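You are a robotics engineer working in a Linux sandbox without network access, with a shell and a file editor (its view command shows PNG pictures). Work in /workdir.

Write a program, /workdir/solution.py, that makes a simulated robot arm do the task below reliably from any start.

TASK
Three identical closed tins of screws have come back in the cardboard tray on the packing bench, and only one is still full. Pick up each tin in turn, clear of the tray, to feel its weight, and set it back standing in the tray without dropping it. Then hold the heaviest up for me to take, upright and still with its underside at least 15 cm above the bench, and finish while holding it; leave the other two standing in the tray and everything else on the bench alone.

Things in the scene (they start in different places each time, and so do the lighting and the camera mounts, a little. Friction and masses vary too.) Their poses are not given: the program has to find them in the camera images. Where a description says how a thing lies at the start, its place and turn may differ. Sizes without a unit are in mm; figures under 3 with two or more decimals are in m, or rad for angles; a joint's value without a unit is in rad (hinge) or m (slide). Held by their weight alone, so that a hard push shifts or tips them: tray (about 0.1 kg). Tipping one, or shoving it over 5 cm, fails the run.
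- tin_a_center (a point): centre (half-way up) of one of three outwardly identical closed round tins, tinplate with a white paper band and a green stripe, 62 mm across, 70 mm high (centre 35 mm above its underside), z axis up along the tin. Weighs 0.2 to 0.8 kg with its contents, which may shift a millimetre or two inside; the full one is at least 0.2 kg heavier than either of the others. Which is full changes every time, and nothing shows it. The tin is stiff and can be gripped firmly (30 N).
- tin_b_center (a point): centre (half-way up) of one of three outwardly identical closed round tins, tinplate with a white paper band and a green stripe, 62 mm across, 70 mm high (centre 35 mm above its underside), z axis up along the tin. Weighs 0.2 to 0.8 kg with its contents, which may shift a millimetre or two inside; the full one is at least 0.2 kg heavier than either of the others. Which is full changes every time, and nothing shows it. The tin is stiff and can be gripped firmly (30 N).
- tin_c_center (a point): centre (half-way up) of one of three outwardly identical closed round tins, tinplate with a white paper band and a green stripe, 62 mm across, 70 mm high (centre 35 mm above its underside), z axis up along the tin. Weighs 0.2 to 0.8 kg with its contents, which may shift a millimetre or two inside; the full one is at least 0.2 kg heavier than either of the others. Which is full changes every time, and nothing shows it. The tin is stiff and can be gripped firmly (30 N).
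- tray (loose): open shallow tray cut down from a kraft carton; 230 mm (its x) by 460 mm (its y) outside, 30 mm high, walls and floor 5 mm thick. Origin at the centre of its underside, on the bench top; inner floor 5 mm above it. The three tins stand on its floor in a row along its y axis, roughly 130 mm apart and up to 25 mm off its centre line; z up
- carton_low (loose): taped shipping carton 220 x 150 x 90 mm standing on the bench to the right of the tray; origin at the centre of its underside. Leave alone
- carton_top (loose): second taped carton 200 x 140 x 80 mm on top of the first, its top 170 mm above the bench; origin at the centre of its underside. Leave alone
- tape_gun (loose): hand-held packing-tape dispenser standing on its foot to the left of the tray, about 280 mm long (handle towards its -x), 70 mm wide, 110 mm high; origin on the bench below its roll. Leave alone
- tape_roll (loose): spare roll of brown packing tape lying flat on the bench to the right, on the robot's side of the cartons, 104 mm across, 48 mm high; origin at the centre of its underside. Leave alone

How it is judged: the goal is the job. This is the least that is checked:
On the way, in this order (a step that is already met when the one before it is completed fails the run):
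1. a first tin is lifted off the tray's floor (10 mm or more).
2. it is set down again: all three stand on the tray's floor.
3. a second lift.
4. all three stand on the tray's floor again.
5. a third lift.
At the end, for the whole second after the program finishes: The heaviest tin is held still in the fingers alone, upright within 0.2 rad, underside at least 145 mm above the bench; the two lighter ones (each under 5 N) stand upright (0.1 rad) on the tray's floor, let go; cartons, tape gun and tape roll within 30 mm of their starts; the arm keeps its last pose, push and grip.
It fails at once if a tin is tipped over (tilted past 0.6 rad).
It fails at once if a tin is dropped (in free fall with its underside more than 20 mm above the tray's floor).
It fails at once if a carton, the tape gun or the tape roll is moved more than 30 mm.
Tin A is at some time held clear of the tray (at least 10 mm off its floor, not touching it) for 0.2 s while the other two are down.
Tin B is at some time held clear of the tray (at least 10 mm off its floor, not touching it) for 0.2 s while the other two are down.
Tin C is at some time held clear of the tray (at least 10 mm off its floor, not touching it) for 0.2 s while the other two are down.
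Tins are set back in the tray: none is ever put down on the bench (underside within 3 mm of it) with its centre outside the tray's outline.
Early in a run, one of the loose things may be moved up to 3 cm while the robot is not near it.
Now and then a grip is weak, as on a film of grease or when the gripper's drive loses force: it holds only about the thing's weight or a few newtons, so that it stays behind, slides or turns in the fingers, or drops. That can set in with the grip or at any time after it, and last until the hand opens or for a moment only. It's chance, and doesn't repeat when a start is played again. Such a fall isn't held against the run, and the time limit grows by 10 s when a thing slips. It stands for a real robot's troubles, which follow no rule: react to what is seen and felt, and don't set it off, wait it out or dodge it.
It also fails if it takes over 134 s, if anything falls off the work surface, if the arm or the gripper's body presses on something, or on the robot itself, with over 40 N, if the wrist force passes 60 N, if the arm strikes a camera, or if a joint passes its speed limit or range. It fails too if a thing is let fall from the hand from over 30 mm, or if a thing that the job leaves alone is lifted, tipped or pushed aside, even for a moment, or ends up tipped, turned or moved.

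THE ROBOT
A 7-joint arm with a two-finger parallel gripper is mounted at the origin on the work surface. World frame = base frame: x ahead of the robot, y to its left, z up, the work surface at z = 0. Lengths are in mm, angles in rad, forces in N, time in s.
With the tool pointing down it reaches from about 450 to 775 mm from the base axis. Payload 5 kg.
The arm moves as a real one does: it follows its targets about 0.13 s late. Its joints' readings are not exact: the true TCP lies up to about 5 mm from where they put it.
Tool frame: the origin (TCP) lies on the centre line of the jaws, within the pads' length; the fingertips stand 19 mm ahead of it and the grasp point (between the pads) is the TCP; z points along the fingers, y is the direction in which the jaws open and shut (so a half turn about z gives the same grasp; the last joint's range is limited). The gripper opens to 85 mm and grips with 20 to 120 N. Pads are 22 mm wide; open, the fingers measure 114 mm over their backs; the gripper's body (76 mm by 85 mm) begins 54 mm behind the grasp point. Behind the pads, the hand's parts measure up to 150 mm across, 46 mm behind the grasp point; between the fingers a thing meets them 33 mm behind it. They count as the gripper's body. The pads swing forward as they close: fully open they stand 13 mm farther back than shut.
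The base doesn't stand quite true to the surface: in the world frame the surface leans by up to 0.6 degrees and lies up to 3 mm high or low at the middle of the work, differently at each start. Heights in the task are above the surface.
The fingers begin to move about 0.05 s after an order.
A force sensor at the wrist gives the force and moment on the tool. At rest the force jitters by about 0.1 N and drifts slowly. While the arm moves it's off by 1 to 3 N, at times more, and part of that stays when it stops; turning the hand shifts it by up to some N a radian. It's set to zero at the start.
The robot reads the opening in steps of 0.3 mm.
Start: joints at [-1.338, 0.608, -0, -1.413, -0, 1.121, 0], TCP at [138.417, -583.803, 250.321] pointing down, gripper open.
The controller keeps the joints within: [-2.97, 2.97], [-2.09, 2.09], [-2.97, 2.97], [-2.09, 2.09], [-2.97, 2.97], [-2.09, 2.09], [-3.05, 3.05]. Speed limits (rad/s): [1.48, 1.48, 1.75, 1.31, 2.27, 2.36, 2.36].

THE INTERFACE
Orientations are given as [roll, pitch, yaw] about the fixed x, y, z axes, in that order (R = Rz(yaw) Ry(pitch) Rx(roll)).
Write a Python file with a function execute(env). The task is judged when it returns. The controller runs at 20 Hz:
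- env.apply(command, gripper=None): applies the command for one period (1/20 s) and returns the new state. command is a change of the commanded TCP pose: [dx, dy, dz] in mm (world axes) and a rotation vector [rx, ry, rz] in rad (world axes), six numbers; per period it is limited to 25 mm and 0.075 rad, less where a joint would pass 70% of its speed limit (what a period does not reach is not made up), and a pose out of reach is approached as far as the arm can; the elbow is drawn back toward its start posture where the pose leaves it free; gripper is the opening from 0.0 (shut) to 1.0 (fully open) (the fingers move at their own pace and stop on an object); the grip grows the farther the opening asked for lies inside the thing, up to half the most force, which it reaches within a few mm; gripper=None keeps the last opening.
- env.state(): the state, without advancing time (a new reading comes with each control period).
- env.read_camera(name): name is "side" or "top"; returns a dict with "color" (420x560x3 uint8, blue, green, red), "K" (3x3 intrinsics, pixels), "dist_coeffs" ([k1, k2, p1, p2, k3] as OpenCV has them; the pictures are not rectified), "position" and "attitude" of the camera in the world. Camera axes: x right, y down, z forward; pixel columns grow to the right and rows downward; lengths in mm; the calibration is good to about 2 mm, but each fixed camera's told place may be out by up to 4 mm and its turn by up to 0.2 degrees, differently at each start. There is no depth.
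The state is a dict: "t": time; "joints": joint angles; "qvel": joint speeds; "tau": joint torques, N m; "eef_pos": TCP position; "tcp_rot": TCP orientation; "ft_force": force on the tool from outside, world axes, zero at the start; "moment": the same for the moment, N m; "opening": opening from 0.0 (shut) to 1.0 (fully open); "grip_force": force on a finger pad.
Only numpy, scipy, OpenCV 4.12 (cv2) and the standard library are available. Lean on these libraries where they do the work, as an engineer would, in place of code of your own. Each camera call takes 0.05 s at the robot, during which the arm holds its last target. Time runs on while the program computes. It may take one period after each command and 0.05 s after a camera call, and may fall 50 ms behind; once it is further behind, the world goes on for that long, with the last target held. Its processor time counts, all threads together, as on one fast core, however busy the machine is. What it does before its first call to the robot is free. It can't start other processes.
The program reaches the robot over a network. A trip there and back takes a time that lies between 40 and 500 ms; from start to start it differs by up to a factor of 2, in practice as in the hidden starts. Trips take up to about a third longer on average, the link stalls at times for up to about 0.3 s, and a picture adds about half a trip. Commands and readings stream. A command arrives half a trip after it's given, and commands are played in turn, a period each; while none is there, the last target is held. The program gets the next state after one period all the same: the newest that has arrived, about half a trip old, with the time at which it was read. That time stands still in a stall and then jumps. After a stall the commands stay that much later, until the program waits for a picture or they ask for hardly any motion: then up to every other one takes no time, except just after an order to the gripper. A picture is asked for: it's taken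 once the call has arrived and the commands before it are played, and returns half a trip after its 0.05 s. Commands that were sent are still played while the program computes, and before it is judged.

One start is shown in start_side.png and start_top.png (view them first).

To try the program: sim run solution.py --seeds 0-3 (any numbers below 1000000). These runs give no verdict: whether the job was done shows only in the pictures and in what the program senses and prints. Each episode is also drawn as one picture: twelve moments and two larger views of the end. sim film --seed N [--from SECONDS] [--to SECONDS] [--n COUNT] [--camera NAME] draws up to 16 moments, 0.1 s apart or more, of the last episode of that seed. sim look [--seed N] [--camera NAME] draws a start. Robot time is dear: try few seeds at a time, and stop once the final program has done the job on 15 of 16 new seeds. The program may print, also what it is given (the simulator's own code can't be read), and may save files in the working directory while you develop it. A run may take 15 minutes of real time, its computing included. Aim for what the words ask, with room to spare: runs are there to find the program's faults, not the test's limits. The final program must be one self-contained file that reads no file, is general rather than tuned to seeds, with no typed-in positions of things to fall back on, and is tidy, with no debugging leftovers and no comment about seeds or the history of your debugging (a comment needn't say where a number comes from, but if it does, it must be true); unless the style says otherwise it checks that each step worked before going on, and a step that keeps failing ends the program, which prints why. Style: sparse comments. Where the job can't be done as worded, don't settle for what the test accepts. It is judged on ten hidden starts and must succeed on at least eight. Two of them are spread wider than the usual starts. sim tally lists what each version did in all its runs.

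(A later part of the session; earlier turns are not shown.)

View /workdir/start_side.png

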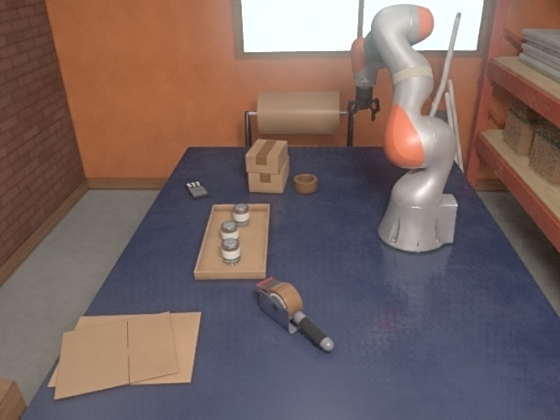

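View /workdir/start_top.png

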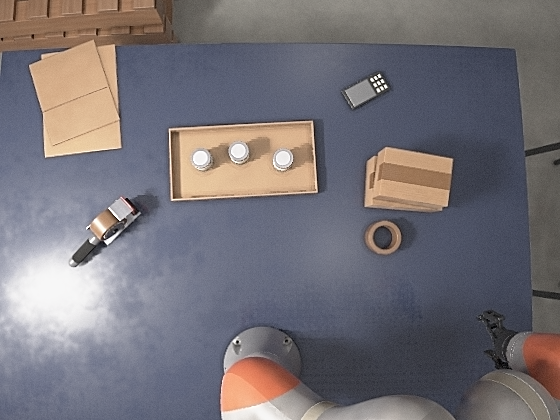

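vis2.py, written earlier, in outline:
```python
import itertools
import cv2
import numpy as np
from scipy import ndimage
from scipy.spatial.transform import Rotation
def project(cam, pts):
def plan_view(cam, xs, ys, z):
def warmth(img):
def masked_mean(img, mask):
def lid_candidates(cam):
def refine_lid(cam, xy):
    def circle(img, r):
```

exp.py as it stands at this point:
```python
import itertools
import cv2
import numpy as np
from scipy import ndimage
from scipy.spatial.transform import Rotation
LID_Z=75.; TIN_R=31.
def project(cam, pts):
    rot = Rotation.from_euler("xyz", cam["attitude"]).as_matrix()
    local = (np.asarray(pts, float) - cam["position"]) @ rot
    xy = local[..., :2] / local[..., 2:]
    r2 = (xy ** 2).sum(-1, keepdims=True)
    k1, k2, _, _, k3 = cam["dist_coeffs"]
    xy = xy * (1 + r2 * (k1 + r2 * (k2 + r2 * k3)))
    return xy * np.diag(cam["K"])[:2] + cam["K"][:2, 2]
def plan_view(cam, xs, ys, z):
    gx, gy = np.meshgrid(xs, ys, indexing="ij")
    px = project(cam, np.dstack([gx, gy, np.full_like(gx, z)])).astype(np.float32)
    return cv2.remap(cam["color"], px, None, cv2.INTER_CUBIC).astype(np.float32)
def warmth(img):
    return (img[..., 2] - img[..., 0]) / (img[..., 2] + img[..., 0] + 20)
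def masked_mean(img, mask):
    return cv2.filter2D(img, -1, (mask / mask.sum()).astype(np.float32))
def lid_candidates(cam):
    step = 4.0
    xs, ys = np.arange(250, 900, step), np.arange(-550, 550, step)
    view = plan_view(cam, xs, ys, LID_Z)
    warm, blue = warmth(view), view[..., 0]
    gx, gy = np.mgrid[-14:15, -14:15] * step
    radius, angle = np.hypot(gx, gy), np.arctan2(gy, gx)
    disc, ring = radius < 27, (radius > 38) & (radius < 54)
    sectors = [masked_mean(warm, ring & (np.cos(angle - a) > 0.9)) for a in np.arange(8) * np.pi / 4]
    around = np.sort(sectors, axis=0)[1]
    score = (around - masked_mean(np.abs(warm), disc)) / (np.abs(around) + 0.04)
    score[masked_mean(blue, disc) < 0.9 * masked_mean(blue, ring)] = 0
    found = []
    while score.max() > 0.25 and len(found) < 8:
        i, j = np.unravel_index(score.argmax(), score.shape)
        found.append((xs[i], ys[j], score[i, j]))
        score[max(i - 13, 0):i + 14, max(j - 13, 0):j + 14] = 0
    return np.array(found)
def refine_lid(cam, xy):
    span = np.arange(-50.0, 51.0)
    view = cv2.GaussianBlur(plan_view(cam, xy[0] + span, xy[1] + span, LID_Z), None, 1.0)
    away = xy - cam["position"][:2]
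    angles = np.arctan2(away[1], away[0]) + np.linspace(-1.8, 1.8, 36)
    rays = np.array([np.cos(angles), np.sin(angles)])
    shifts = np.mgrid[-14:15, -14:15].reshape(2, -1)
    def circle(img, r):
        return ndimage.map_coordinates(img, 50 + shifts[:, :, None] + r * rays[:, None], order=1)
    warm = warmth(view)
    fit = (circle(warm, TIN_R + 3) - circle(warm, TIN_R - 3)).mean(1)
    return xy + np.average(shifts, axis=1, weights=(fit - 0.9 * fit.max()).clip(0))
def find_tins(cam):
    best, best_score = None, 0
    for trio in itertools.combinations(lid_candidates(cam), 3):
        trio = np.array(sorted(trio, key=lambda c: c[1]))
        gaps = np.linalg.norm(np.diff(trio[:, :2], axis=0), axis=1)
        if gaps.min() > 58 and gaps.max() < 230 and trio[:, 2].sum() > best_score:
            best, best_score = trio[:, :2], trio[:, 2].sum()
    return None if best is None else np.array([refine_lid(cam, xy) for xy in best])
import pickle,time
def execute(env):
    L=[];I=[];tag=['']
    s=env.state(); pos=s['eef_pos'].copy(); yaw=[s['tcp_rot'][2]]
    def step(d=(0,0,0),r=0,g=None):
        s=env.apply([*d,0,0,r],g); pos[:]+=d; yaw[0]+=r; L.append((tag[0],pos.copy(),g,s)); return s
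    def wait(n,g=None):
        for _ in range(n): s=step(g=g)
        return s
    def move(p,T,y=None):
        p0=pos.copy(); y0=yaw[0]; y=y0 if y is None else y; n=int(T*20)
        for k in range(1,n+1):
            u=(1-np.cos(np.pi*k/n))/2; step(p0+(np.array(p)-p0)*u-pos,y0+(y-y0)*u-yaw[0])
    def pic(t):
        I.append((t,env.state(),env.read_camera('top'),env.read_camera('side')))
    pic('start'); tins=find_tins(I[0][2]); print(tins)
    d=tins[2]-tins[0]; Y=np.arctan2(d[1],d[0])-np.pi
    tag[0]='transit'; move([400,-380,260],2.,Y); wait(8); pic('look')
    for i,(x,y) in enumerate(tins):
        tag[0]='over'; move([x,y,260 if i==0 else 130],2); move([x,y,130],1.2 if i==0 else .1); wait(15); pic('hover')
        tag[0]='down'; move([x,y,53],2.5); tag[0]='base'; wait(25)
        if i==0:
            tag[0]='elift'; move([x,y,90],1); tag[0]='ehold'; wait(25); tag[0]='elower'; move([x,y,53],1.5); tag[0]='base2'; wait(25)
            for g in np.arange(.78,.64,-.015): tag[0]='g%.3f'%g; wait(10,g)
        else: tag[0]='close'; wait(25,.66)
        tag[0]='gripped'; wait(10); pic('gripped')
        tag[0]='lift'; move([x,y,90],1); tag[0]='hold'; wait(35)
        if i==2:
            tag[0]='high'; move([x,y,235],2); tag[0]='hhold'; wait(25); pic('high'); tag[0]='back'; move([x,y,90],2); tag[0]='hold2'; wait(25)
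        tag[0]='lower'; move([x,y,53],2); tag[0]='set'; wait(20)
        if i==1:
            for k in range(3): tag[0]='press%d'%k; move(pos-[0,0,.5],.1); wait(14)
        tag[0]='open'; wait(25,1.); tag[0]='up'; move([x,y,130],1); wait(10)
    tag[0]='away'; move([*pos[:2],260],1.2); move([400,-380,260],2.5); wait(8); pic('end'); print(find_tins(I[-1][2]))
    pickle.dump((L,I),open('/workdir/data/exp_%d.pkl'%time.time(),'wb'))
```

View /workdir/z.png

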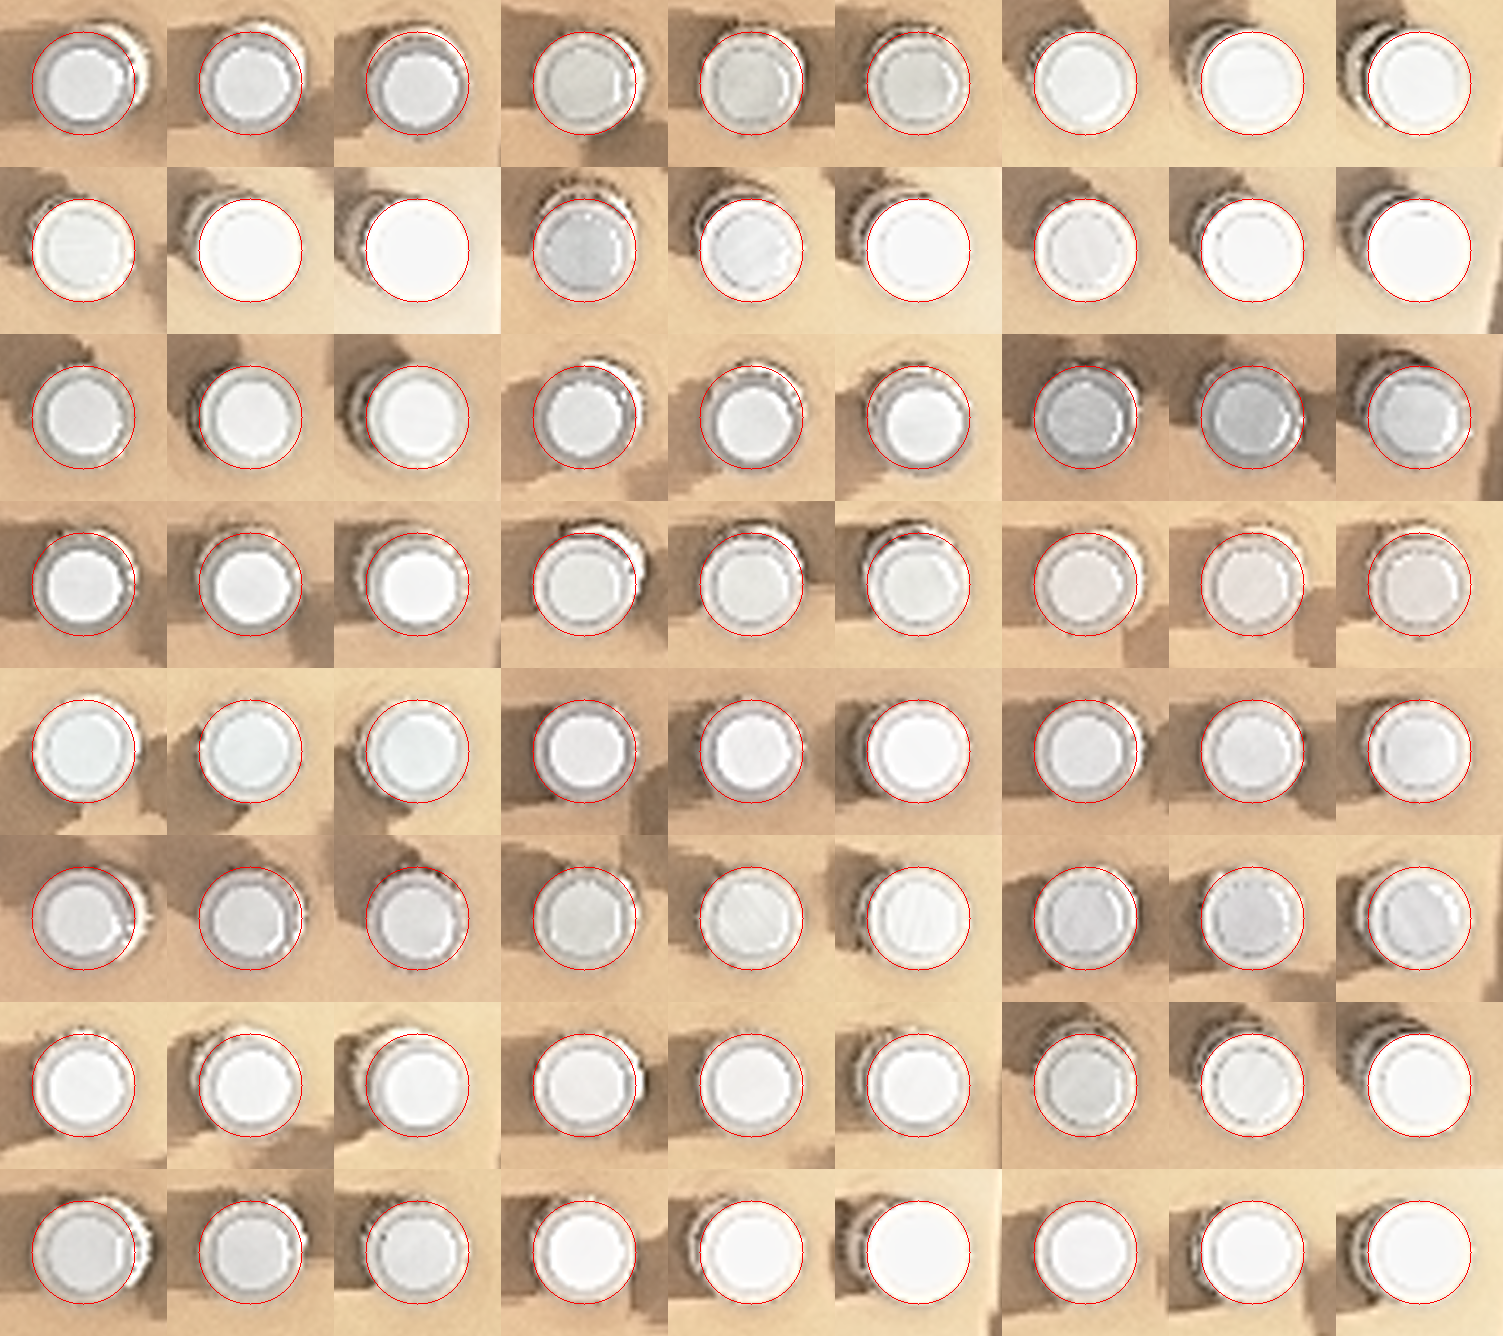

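```bash
cd /workdir; time sim run exp.py --seeds 10; cat > an.py <<'E'
import pickle,glob,numpy as np,itertools,cv2,sys
import matplotlib; matplotlib.use('Agg'); import matplotlib.pyplot as plt
E
python3 an.py; python3 - <<'E'
import pickle,glob,numpy as np,itertools
np.set_printoptions(precision=2,suppress=True,linewidth=200)
L,I=pickle.load(open(sorted(glob.glob('/workdir/data/exp*'))[-1],'rb'))
for tag,g in itertools.groupby(L,key=lambda l:l[0]):
    g=list(g); e=g[-5:]; m=lambda k:np.mean([x[3][k] for x in e],0)
    print('%-8s t%.1f'%(tag,g[-1][3]['t']),'err',m('eef_pos')-g[-1][1],'F',m('ft_force'),'M',m('moment')*1000,'op %.3f gf %.1f'%(m('opening'),m('grip_force')),'tau',m('tau')[[1,3]], 'Fz rng',np.array([f(x[3]['ft_force'][2] for x in g) for f in (min,max)]))
E
```

```text
seed 10: stopped at 48.53 s: the force at the wrist passed 60 N (48.53 s, 0.14 s of it while the program computed)
  peaks (forces smoothed over 0.04 s; joint_speed as a share of its limit): {'wrist_N': 60.32, 'joint_speed': 0.34}
  printed:
    [[ 559.85715587 -252.77108565]
     [ 583.78413009 -110.08065096]
     [ 612.53945354   11.15183625]]
seed 10 drawn, picture: /workdir/pics/film_2_10.png
1 run

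real	1m44.234s
user	0m0.045s
sys	0m0.022s
Traceback (most recent call last):
  File "/workdir/an.py", line 2, in <module>
    import matplotlib; matplotlib.use('Agg'); import matplotlib.pyplot as plt
    ^^^^^^^^^^^^^^^^^
ModuleNotFoundError: No module named 'matplotlib'
Traceback (most recent call last):
  File "<stdin>", line 3, in <module>
IndexError: list index out of range
```

View /workdir/pics/film_2_10.png

```bash
cd /workdir; sim film --seed 10 --from 38 --to 48.5 --n 16 --camera side
```

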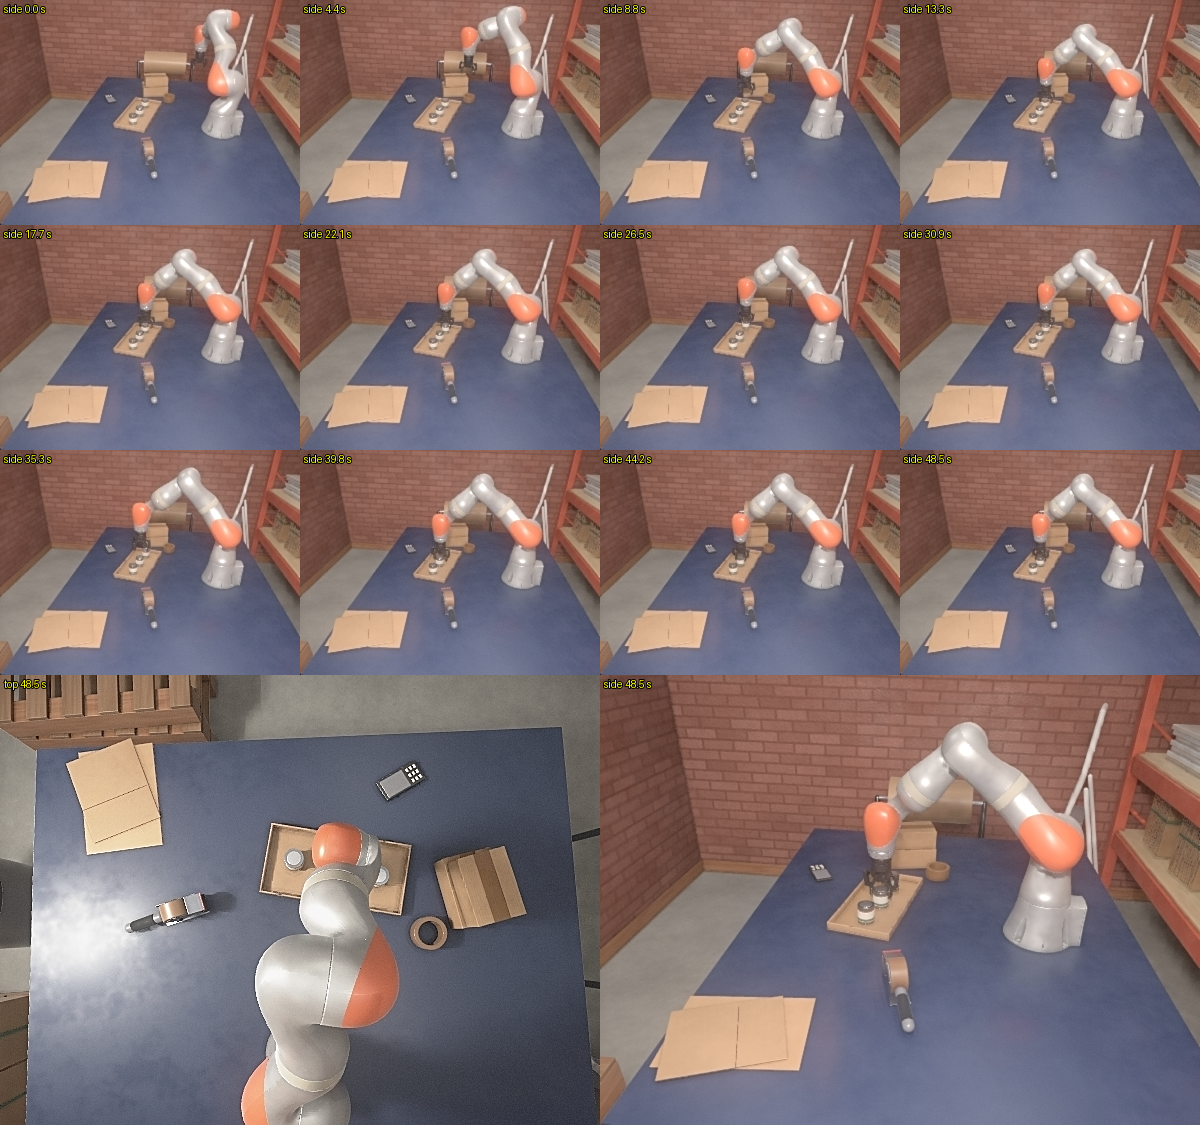

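```text
picture: /workdir/pics/part_0_10.png
```

```bash
cd /workdir; python3 - <<'E'
s=open('exp.py').read()
s=s.replace("            for k in range(3): tag[0]='press%d'%k; move(pos-[0,0,.5],.1); wait(14)\n",
"""            for k in range(3):
                tag[0]='press%d'%k; move(pos-[0,0,.15],.1)
                if wait(14)['ft_force'][2]>20: break
            move([x,y,53],.2)
            for g in (.70,.715,.722,.728,.735):
                tag[0]='rel%.3f'%g; wait(12,g)
""")
s=s.replace("def execute(env):\n    L=[];I=[];tag=['']","L=[];I=[]\ndef execute(env):\n    try: run(env)\n    finally: save()\ndef save(): pickle.dump((L,I),open('/workdir/data/exp_1.pkl','wb'))\ndef run(env):\n    tag=['']")
s=s.replace("    pickle.dump((L,I),open('/workdir/data/exp_%d.pkl'%time.time(),'wb'))\n","")
s=s.replace("tag[0]='set'; wait(20)","tag[0]='set'; wait(20); save()")
s=s.replace("np.arange(.78,.64,-.015)","[.76,.74,.73,.72,.71,.70,.68,.66]")
open('exp.py','w').write(s)
E
sim run exp.py --seeds 11; cat > an.py <<'E'
import pickle,glob,numpy as np,itertools
np.set_printoptions(precision=2,suppress=True,linewidth=200)
L,I=pickle.load(open(sorted(glob.glob('/workdir/data/exp*'))[-1],'rb'))
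for tag,g in itertools.groupby(L,key=lambda l:l[0]):
    g=list(g); e=g[-4:]; m=lambda k:np.mean([x[3][k] for x in e],0)
    print('%-8s t%.1f'%(tag,g[-1][3]['t']),'err',m('eef_pos')-g[-1][1],'F',m('ft_force'),'M',(m('moment')*1000).round(),'op %.3f gf %.1f'%(m('opening'),m('grip_force')),'tau',m('tau')[[1,3]], 'Fz rng',np.array([f(x[3]['ft_force'][2] for x in g) for f in (min,max)]))
E
python3 an.py
```

```text
seed 11: ran (90.28 s, 0.59 s of it while the program computed)
  peaks (forces smoothed over 0.04 s; joint_speed as a share of its limit): {'wrist_N': 27.31, 'joint_speed': 0.39}
  printed:
    [[ 498.95475347 -188.24964101]
     [ 569.13102555  -78.78738896]
     [ 587.25290956   43.63471265]]
    [[ 491.50822173 -184.78658076]
     [ 561.92126595  -76.2329074 ]
     [ 580.43174528   45.95193095]]
seed 11 drawn, picture: /workdir/pics/film_3_11.png
1 run
transit  t3.5 err [-6.94 -5.47 -0.26] F [0.64 0.43 0.56] M [ 32. -39.   5.] op 1.002 gf 0.0 tau [-52.42  22.77] Fz rng [-0.8   1.62]
over     t8.7 err [-0.02 -0.    0.09] F [-0.4   0.03 -0.12] M [ 3. -8. -7.] op 1.002 gf 0.0 tau [-55.22  18.46] Fz rng [-1.11  1.19]
down     t12.4 err [-0.   -0.01 10.21] F [-0.16 -0.35  0.28] M [ 5.  1. -1.] op 1.002 gf 0.0 tau [-58.4   15.87] Fz rng [-0.15  0.83]
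base     t13.6 err [-0.   -0.01  0.01] F [-0.1   0.07 -0.09] M [ 2. -2. -2.] op 1.002 gf 0.0 tau [-58.28  15.41] Fz rng [-0.45  0.29]
elift    t14.6 err [ -0.01  -0.01 -23.18] F [ 0.   -0.2   0.34] M [ 4. -4. -5.] op 1.002 gf 0.0 tau [-58.46  16.03] Fz rng [-0.54  0.49]
ehold    t15.9 err [-0.   -0.01  0.01] F [-0.12  0.03  0.27] M [ 2. -4.  6.] op 1.002 gf 0.0 tau [-56.66  16.85] Fz rng [0.06 0.94]
elower   t17.4 err [ 0.   -0.01 12.75] F [-0.36 -0.24  0.37] M [ 2. -6. -8.] op 1.002 gf 0.0 tau [-57.97  15.95] Fz rng [-0.05  0.71]
base2    t18.6 err [ 0.   -0.01  0.01] F [ 0.03 -0.09  0.18] M [-2. -4. -0.] op 1.002 gf 0.0 tau [-58.27  15.41] Fz rng [-0.18  0.39]
g0.760   t19.1 err [-0.   -0.01  0.01] F [0.04 0.01 0.11] M [ 6.  1. -0.] op 0.985 gf 0.0 tau [-58.27  15.41] Fz rng [0.05 0.3 ]
g0.740   t19.6 err [ 0.02 -0.02  0.01] F [ 0.95 -0.1   0.57] M [ -54. -139.    3.] op 0.753 gf 0.3 tau [-57.95  15.11] Fz rng [-0.02  1.39]
g0.730   t20.1 err [ 0.1  -0.05  0.07] F [0.05 0.11 3.69] M [ -2. -26.  10.] op 0.739 gf 3.8 tau [-55.87  14.46] Fz rng [ 0.96 11.53]
g0.720   t20.6 err [ 0.13 -0.06  0.22] F [-1.6   0.69  9.69] M [101. 202.  31.] op 0.732 gf 19.0 tau [-53.41  14.16] Fz rng [ 7.92 14.65]
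g0.710   t21.1 err [ 0.15 -0.06  0.35] F [-3.55  1.52 16.01] M [240. 515.  41.] op 0.726 gf 39.6 tau [-50.42  13.68] Fz rng [14.31 20.57]
g0.700   t21.6 err [ 0.16 -0.07  0.44] F [-4.95  2.11 21.37] M [342. 755.  51.] op 0.723 gf 58.1 tau [-48.35  13.37] Fz rng [20.46 22.8 ]
g0.680   t22.1 err [ 0.16 -0.07  0.46] F [-5.16  2.34 21.4 ] M [351. 778.  54.] op 0.723 gf 59.7 tau [-48.16  13.38] Fz rng [21.27 21.57]
g0.660   t22.6 err [ 0.16 -0.07  0.45] F [-5.13  2.25 21.51] M [357. 785.  49.] op 0.723 gf 59.7 tau [-48.15  13.4 ] Fz rng [21.38 21.54]
gripped  t23.1 err [ 0.16 -0.07  0.46] F [-5.17  2.21 21.5 ] M [359. 782.  47.] op 0.723 gf 59.7 tau [-48.15  13.4 ] Fz rng [21.35 21.59]
lift     t25.3 err [ -0.09   0.03 -22.01] F [-0.47 -0.65 -2.96] M [-2. -3. -4.] op 0.720 gf 65.6 tau [-59.47  16.77] Fz rng [-3.8  21.66]
hold     t27.1 err [-0.08  0.02 -0.08] F [-0.11 -0.29 -2.54] M [-6. -6. -2.] op 0.720 gf 65.6 tau [-58.24  17.6 ] Fz rng [-3.13 -1.85]
lower    t29.1 err [-0.09  0.02  7.41] F [-0.12 -0.29 -2.67] M [-7. -5. -4.] op 0.720 gf 65.6 tau [-59.88  16.44] Fz rng [-2.99 -2.05]
set      t30.1 err [ 0.1  -0.04  0.5 ] F [-7.16  2.19 25.97] M [ 482. 1106.   22.] op 0.720 gf 68.5 tau [-46.77  13.64] Fz rng [-3.09 26.11]
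open     t31.3 err [ 0.   -0.01  0.01] F [-0.03 -0.07  0.61] M [-6. -1.  3.] op 1.002 gf 0.0 tau [-58.28  15.41] Fz rng [-2.02 25.96]
up       t32.8 err [ 0.1  -0.04 -2.9 ] F [-0.29 -0.04  0.47] M [-1. -1.  2.] op 1.002 gf 0.0 tau [-51.09  17.67] Fz rng [-0.56  0.67]
over     t35.7 err [-0.01 -0.01  0.  ] F [-0.16 -0.01  0.09] M [ 5. -5. -1.] op 1.002 gf 0.0 tau [-59.42  19.62] Fz rng [-0.4   1.02]
down     t39.4 err [-0.01 -0.01 10.23] F [-0.29  0.21  0.45] M [-2. -3. -2.] op 1.002 gf 0.0 tau [-62.51  17.43] Fz rng [-0.26  0.79]
base     t40.7 err [ 0.   -0.01  0.01] F [-0.4   0.02  0.26] M [ 2. -5. -4.] op 1.002 gf 0.0 tau [-62.34  17.  ] Fz rng [-0.05  0.58]
close    t41.9 err [ 0.3  -0.05  0.49] F [-3.58  0.31 18.22] M [ 74. 448.   2.] op 0.720 gf 61.6 tau [-52.91  14.22] Fz rng [ 0.1  25.28]
gripped  t42.4 err [ 0.3  -0.05  0.49] F [-3.56  0.34 18.38] M [ 77. 464.  12.] op 0.720 gf 61.6 tau [-52.9   14.24] Fz rng [18.29 18.48]
lift     t44.6 err [ -0.1   0.  -23. ] F [-0.64 -0.11 -2.56] M [ -8.  -2. -10.] op 0.720 gf 65.5 tau [-64.17  18.29] Fz rng [-3.14 18.57]
hold     t46.4 err [-0.09 -0.   -0.09] F [-0.42 -0.3  -3.24] M [ -5. -12.  -6.] op 0.720 gf 65.6 tau [-62.51  19.01] Fz rng [-3.38 -2.07]
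lower    t48.4 err [-0.09 -0.    7.21] F [-0.3  -0.23 -2.35] M [-11.  -7.  -6.] op 0.720 gf 65.6 tau [-63.97  18.01] Fz rng [-3.33 -1.88]
set      t49.4 err [ 0.15 -0.02  0.52] F [-6.41  0.99 22.16] M [185. 986.  16.] op 0.720 gf 68.1 tau [-51.63  14.85] Fz rng [-2.86 22.2 ]
press0   t50.4 err [ 0.19 -0.03  0.48] F [-7.57  1.19 26.77] M [ 230. 1209.   15.] op 0.720 gf 68.5 tau [-49.34  14.36] Fz rng [22.19 27.01]
rel0.700 t51.0 err [ 0.17 -0.02  0.52] F [-6.33  0.97 21.99] M [180. 961.  17.] op 0.720 gf 68.3 tau [-51.65  14.79] Fz rng [21.87 26.69]
rel0.715 t51.6 err [ 0.17 -0.02  0.52] F [-6.22  0.93 21.8 ] M [181. 942.   9.] op 0.720 gf 68.3 tau [-51.76  14.79] Fz rng [21.66 21.91]
rel0.722 t52.2 err [ 0.18 -0.03  0.45] F [-4.15  0.74 16.17] M [114. 573.   2.] op 0.723 gf 51.8 tau [-53.52  14.99] Fz rng [13.16 21.86]
rel0.728 t52.8 err [ 0.18 -0.03  0.34] F [-3.08  0.56 12.77] M [ 73. 357.   1.] op 0.729 gf 33.9 tau [-56.12  15.32] Fz rng [10.64 17.37]
rel0.735 t53.4 err [ 0.16 -0.03  0.2 ] F [-1.13  0.26  6.95] M [ 18.  28. -14.] op 0.733 gf 13.7 tau [-58.88  15.72] Fz rng [ 5.09 11.8 ]
open     t54.7 err [-0.   -0.01  0.01] F [-0.24 -0.1   0.42] M [ 4. -3. -9.] op 1.002 gf 0.0 tau [-62.35  17.01] Fz rng [0.26 5.64]
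up       t56.2 err [ 0.1  -0.02 -2.64] F [-0.05 -0.09  0.95] M [  3. -10.  -5.] op 1.002 gf 0.0 tau [-55.79  18.87] Fz rng [-1.03  1.24]
over     t59.0 err [-0.   -0.01  0.01] F [-0.16 -0.51  0.43] M [ 5. -5. -1.] op 1.002 gf 0.0 tau [-60.97  20.05] Fz rng [-0.4   0.88]
down     t62.7 err [-0.01 -0.01 10.27] F [-0.06  0.39 -0.09] M [ 7. -1. -2.] op 1.002 gf 0.0 tau [-63.91  17.98] Fz rng [-0.19  0.94]
base     t64.0 err [-0.   -0.01  0.01] F [-0.37  0.04  0.22] M [11. -5. -4.] op 1.002 gf 0.0 tau [-63.75  17.57] Fz rng [-0.21  0.34]
close    t65.2 err [ 0.41 -0.03  0.53] F [-3.14 -0.45 16.71] M [-189.  145.  -25.] op 0.716 gf 62.8 tau [-54.33  14.24] Fz rng [-0.02 17.21]
gripped  t65.7 err [ 0.4  -0.04  0.52] F [-3.13 -0.52 16.86] M [-192.  158.  -25.] op 0.716 gf 62.8 tau [-54.32  14.26] Fz rng [16.55 16.96]
lift     t67.9 err [ -0.24  -0.03 -22.26] F [-0.19 -0.55 -7.08] M [-32. -10.  -2.] op 0.716 gf 66.5 tau [-68.18  20.09] Fz rng [-8.22 17.07]
hold     t69.7 err [-0.24 -0.04 -0.25] F [-0.02 -0.03 -7.32] M [-20.  -6.  -3.] op 0.716 gf 66.5 tau [-66.71  20.81] Fz rng [-7.47 -6.41]
high     t71.7 err [ -0.13  -0.02 -29.15] F [-0.12  0.02 -6.68] M [-32.  -7.  -2.] op 0.716 gf 66.5 tau [-61.41  24.55] Fz rng [-8.17 -6.33]
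hhold    t72.9 err [-0.2  -0.03 -0.29] F [-0.39 -0.34 -7.23] M [-34.  -6.  -4.] op 0.716 gf 66.5 tau [-61.78  25.73] Fz rng [-7.31 -6.16]
back     t76.1 err [-0.21 -0.03 30.18] F [-0.2  -0.27 -7.48] M [-36.  -8.  -4.] op 0.716 gf 66.6 tau [-66.66  22.27] Fz rng [-7.93 -6.09]
hold2    t77.4 err [-0.24 -0.03 -0.25] F [-0.13 -0.34 -7.05] M [-25. -13.   3.] op 0.716 gf 66.5 tau [-66.72  20.82] Fz rng [-7.74 -6.85]
lower    t79.4 err [-0.25 -0.03  7.2 ] F [-0.46 -0.08 -7.15] M [-37. -10.   2.] op 0.716 gf 66.5 tau [-68.12  19.8 ] Fz rng [-7.42 -6.42]
set      t80.4 err [ 0.1  -0.    0.55] F [-7.35 -0.48 23.12] M [-102. 1200.   11.] op 0.716 gf 69.5 tau [-52.46  15.62] Fz rng [-7.21 23.21]
open     t81.8 err [-0.   -0.01  0.01] F [-0.19  0.05  0.72] M [ 0. -2.  2.] op 1.002 gf 0.0 tau [-63.75  17.57] Fz rng [-0.14 23.33]
up       t83.3 err [ 0.1  -0.   -2.35] F [-0.1  -0.    0.55] M [ 6. -3.  2.] op 1.002 gf 0.0 tau [-57.66  19.36] Fz rng [-1.06  0.98]
away     t87.4 err [ 3.05  6.84 -0.  ] F [-0.71 -0.86  0.21] M [-38.  14.  -4.] op 1.002 gf 0.0 tau [-53.05  22.28] Fz rng [-1.01  1.6 ]
```

```bash
cd /workdir; cat > v.py <<'E'
from vis2 import *
import pickle
L,I=pickle.load(open('data/exp_1.pkl','rb'))
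T=[]
for t,s,top,side in I:
    p=s['eef_pos'] if t not in('start','look','end') else np.array([560,-80,80])
    c=project(side,p).round().astype(int)
    im=cv2.resize(side['color'][c[1]-40:c[1]+40,c[0]-36:c[0]+36],None,fx=5,fy=5,interpolation=cv2.INTER_CUBIC)
    q=((project(side,p)-c+[36,40]+.5)*5).astype(int); cv2.drawMarker(im,tuple(map(int,q)),(0,0,255),0,10)
    cv2.putText(im,t,(5,20),0,.7,(0,255,255),2); T.append(im)
cv2.imwrite('z.png',np.vstack([np.hstack(T[:5]),np.hstack(T[5:10])]))
cv2.imwrite('z2.png',np.vstack([np.hstack([I[i][2]['color'] for i in r]) for r in ((1,2),(4,6))]))
E
python3 v.py
```

View /workdir/z.png

View /workdir/z2.png

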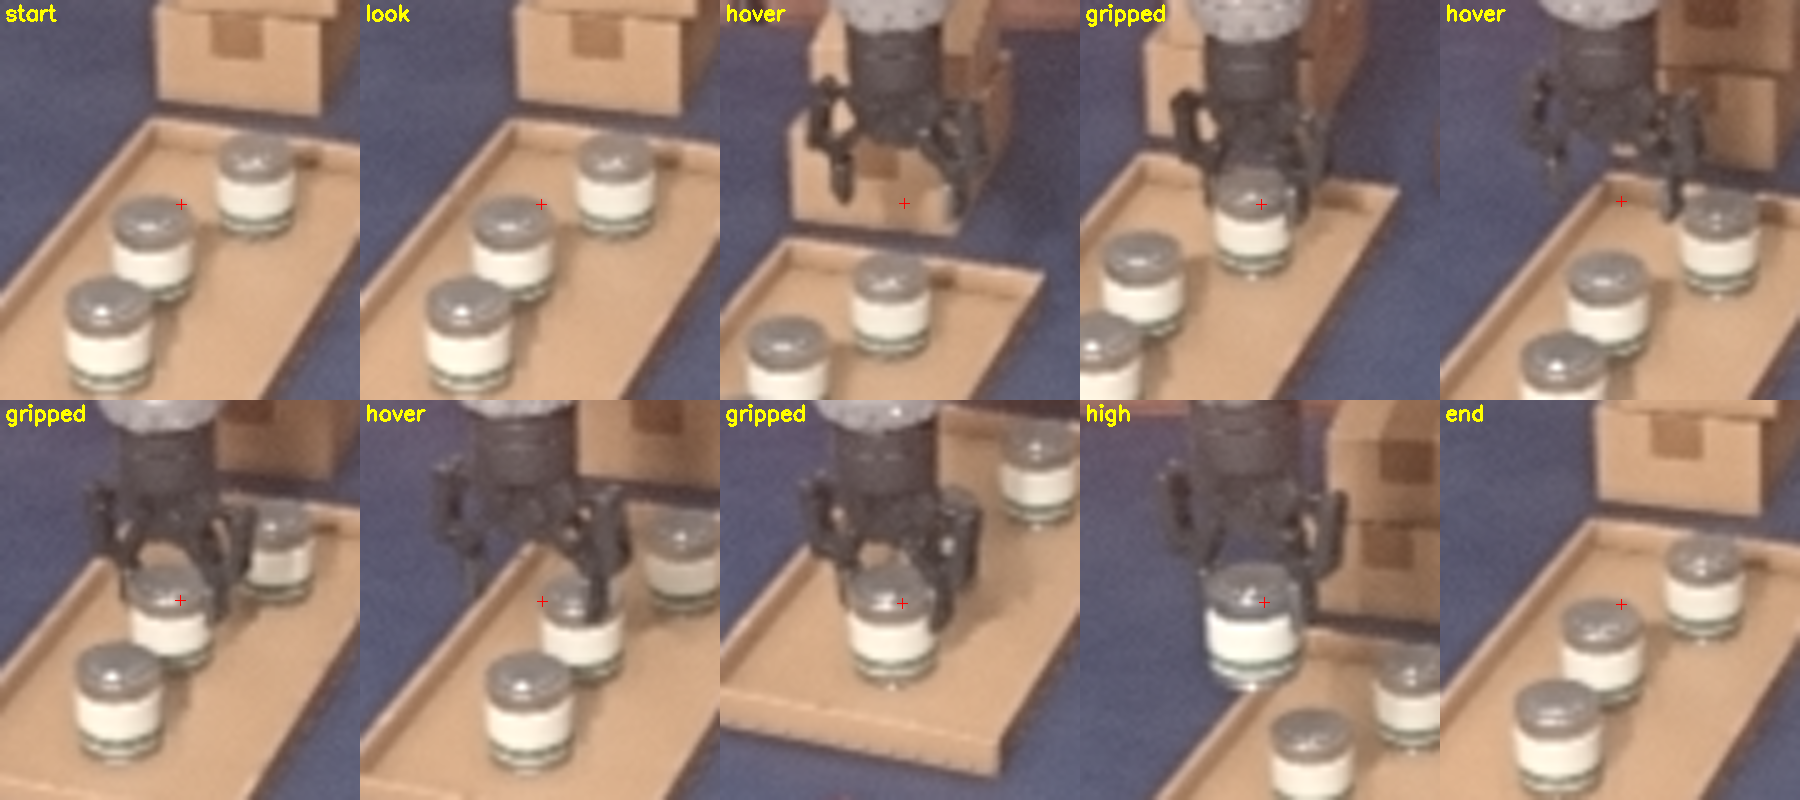

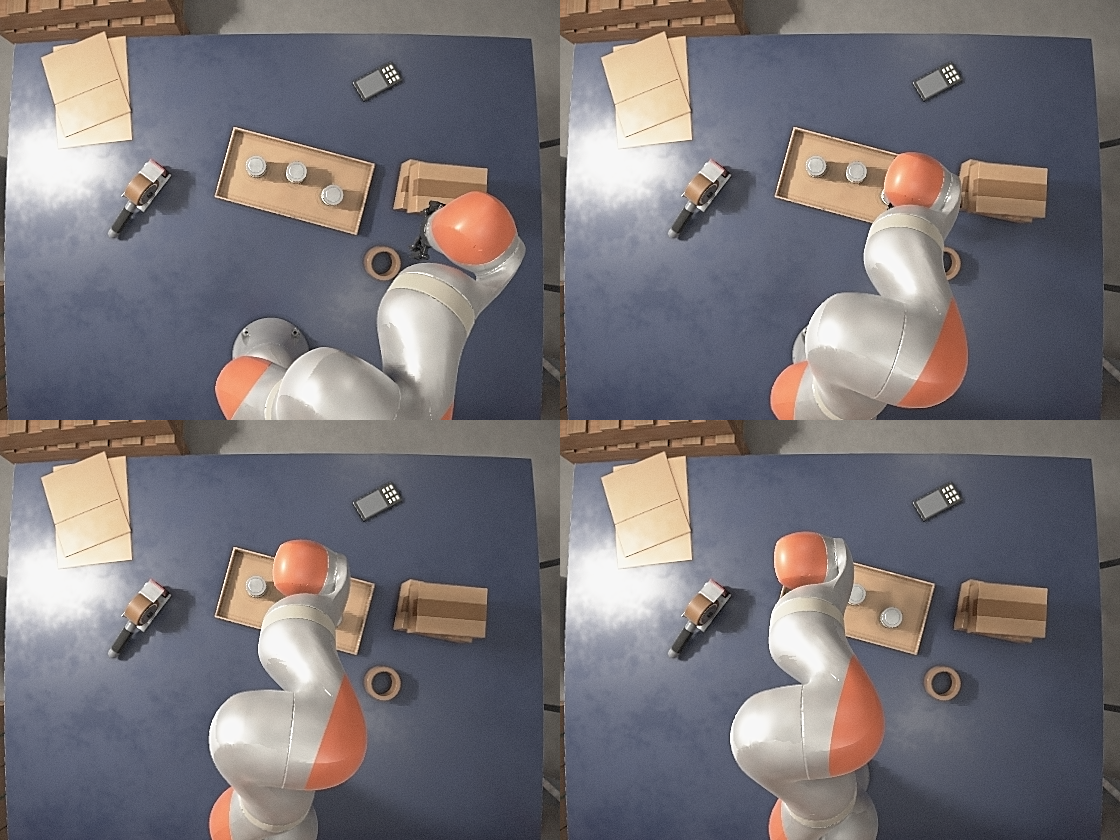

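```bash
cd /workdir; cat >> vis2.py <<'E'
def find_band(cam, base):
    """(sideways, up) offset of the white band's top edge from a tin standing at base, and contrast."""
    centre = np.asarray(base) + [0, 0, BAND_TOP]
    toward = cam["position"] - centre
    slope = toward[2] / np.hypot(*toward[:2])
    toward = np.array([*toward[:2], 0]) / np.hypot(*toward[:2])
    up = np.array([0, 0, 1.0])
    v, u = np.mgrid[-75:46, -75:76]
    plane = centre + TIN_R * toward + u[..., None] * np.cross(up, toward) + v[..., None] * up
    px = project(cam, plane).astype(np.float32)
    blue = cv2.remap(cam["color"], px, None, cv2.INTER_CUBIC)[..., 0].astype(np.float32)
    kv, ku = np.mgrid[-24:25, -42:43]
    kv = kv - slope * (TIN_R - np.sqrt((TIN_R ** 2 - ku ** 2).clip(100)))
    band = (kv < 0) & (kv > -20)
    face = abs(ku) < 24
    edge = masked_mean(blue, face & (kv < 0) & (kv > -10)) - masked_mean(blue, face & (kv > 0) & (kv < 10))
    width = masked_mean(blue, band & (abs(ku) < 30)) - masked_mean(blue, band & (abs(ku) > 30))
    fit = np.where((abs(u) < 35) & (v > -48) & (v < 25), edge + width, 0)
    weight = (fit - 0.9 * fit.max()).clip(0)
    return np.array([np.average(u, weights=weight), np.average(v, weights=weight)]), fit.max()
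BAND_TOP=50.
E
cat > v.py <<'E'
from vis2 import *
import pickle,time
np.set_printoptions(precision=1,suppress=True)
L,I=pickle.load(open('data/exp_1.pkl','rb'))
tins=find_tins(I[0][2])
for t,s,top,side in I:
    t0=time.process_time()
    print(t,[find_band(side,[*x,5]) for x in tins],time.process_time()-t0)
    if t=='high': print(find_band(side,s['eef_pos']-[0,0,48]))
E
python3 v.py; for s in 13 14 18 21 23 30 33 41; do p=$(sim look --seed $s --camera side | awk '{print $2}'); mv $p looks/side_$s.png; done; python3 -c "
import cv2,numpy as np,glob
ims=[cv2.resize(cv2.imread(f)[180:320,180:340],None,fx=3,fy=3,interpolation=cv2.INTER_CUBIC) for f in sorted(glob.glob('looks/side*'))]
cv2.imwrite('z.png',np.vstack([np.hstack(ims[i*4:i*4+4]) for i in range(2)]))
"
```

View /workdir/z.png

```text
start [(array([-13.7,   1.1]), np.float32(143.88853)), (array([-15.3,   1.1]), np.float32(163.83138)), (array([-15.2,   0.9]), np.float32(166.45879))] 0.08419756099999987
look [(array([-13.8,   1.1]), np.float32(150.30188)), (array([-15.5,   1.1]), np.float32(165.88977)), (array([-15.4,   0.9]), np.float32(168.73015))] 0.09337037500000012
hover [(array([-13.7,   1.1]), np.float32(146.9252)), (array([-15.3,   1.1]), np.float32(169.71176)), (array([-15.5,   0.9]), np.float32(173.2673))] 0.10559014300000014
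gripped [(array([-8.1, -0.8]), np.float32(165.42825)), (array([-15.2,   1.1]), np.float32(173.22223)), (array([-15.4,   0.9]), np.float32(167.73929))] 0.10352326099999987
hover [(array([-6.8, -1.5]), np.float32(147.92194)), (array([-15.1,   1.1]), np.float32(167.50952)), (array([-15.4,   0.9]), np.float32(170.40076))] 0.09723256099999977
gripped [(array([ 0.4, -1.2]), np.float32(112.20818)), (array([-9.2, -0.9]), np.float32(170.79135)), (array([-15.3,   0.9]), np.float32(171.04376))] 0.10732738899999994
hover [(array([-7.6, -1.1]), np.float32(93.70726)), (array([-8. , -0.4]), np.float32(175.4902)), (array([-15. ,   0.9]), np.float32(168.71078))] 0.11349399399999971
gripped [(array([-6.2, -1.6]), np.float32(144.87755)), (array([-33.6, -45.4]), np.float32(64.04893)), (array([-10.3,  -1.3]), np.float32(179.32364))] 0.11942433499999972
high [(array([-6.5, -1.7]), np.float32(149.92735)), (array([-7.6, -1.1]), np.float32(158.24243)), (array([27.2, 17.3]), np.float32(34.68467))] 0.09913900000000009
(array([-10.2,  -1.8]), np.float32(224.33539))
end [(array([-6.9, -1.4]), np.float32(157.05663)), (array([-7.8, -1. ]), np.float32(161.12276)), (array([-9. , -1.5]), np.float32(156.87616))] 0.09864103900000032
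```

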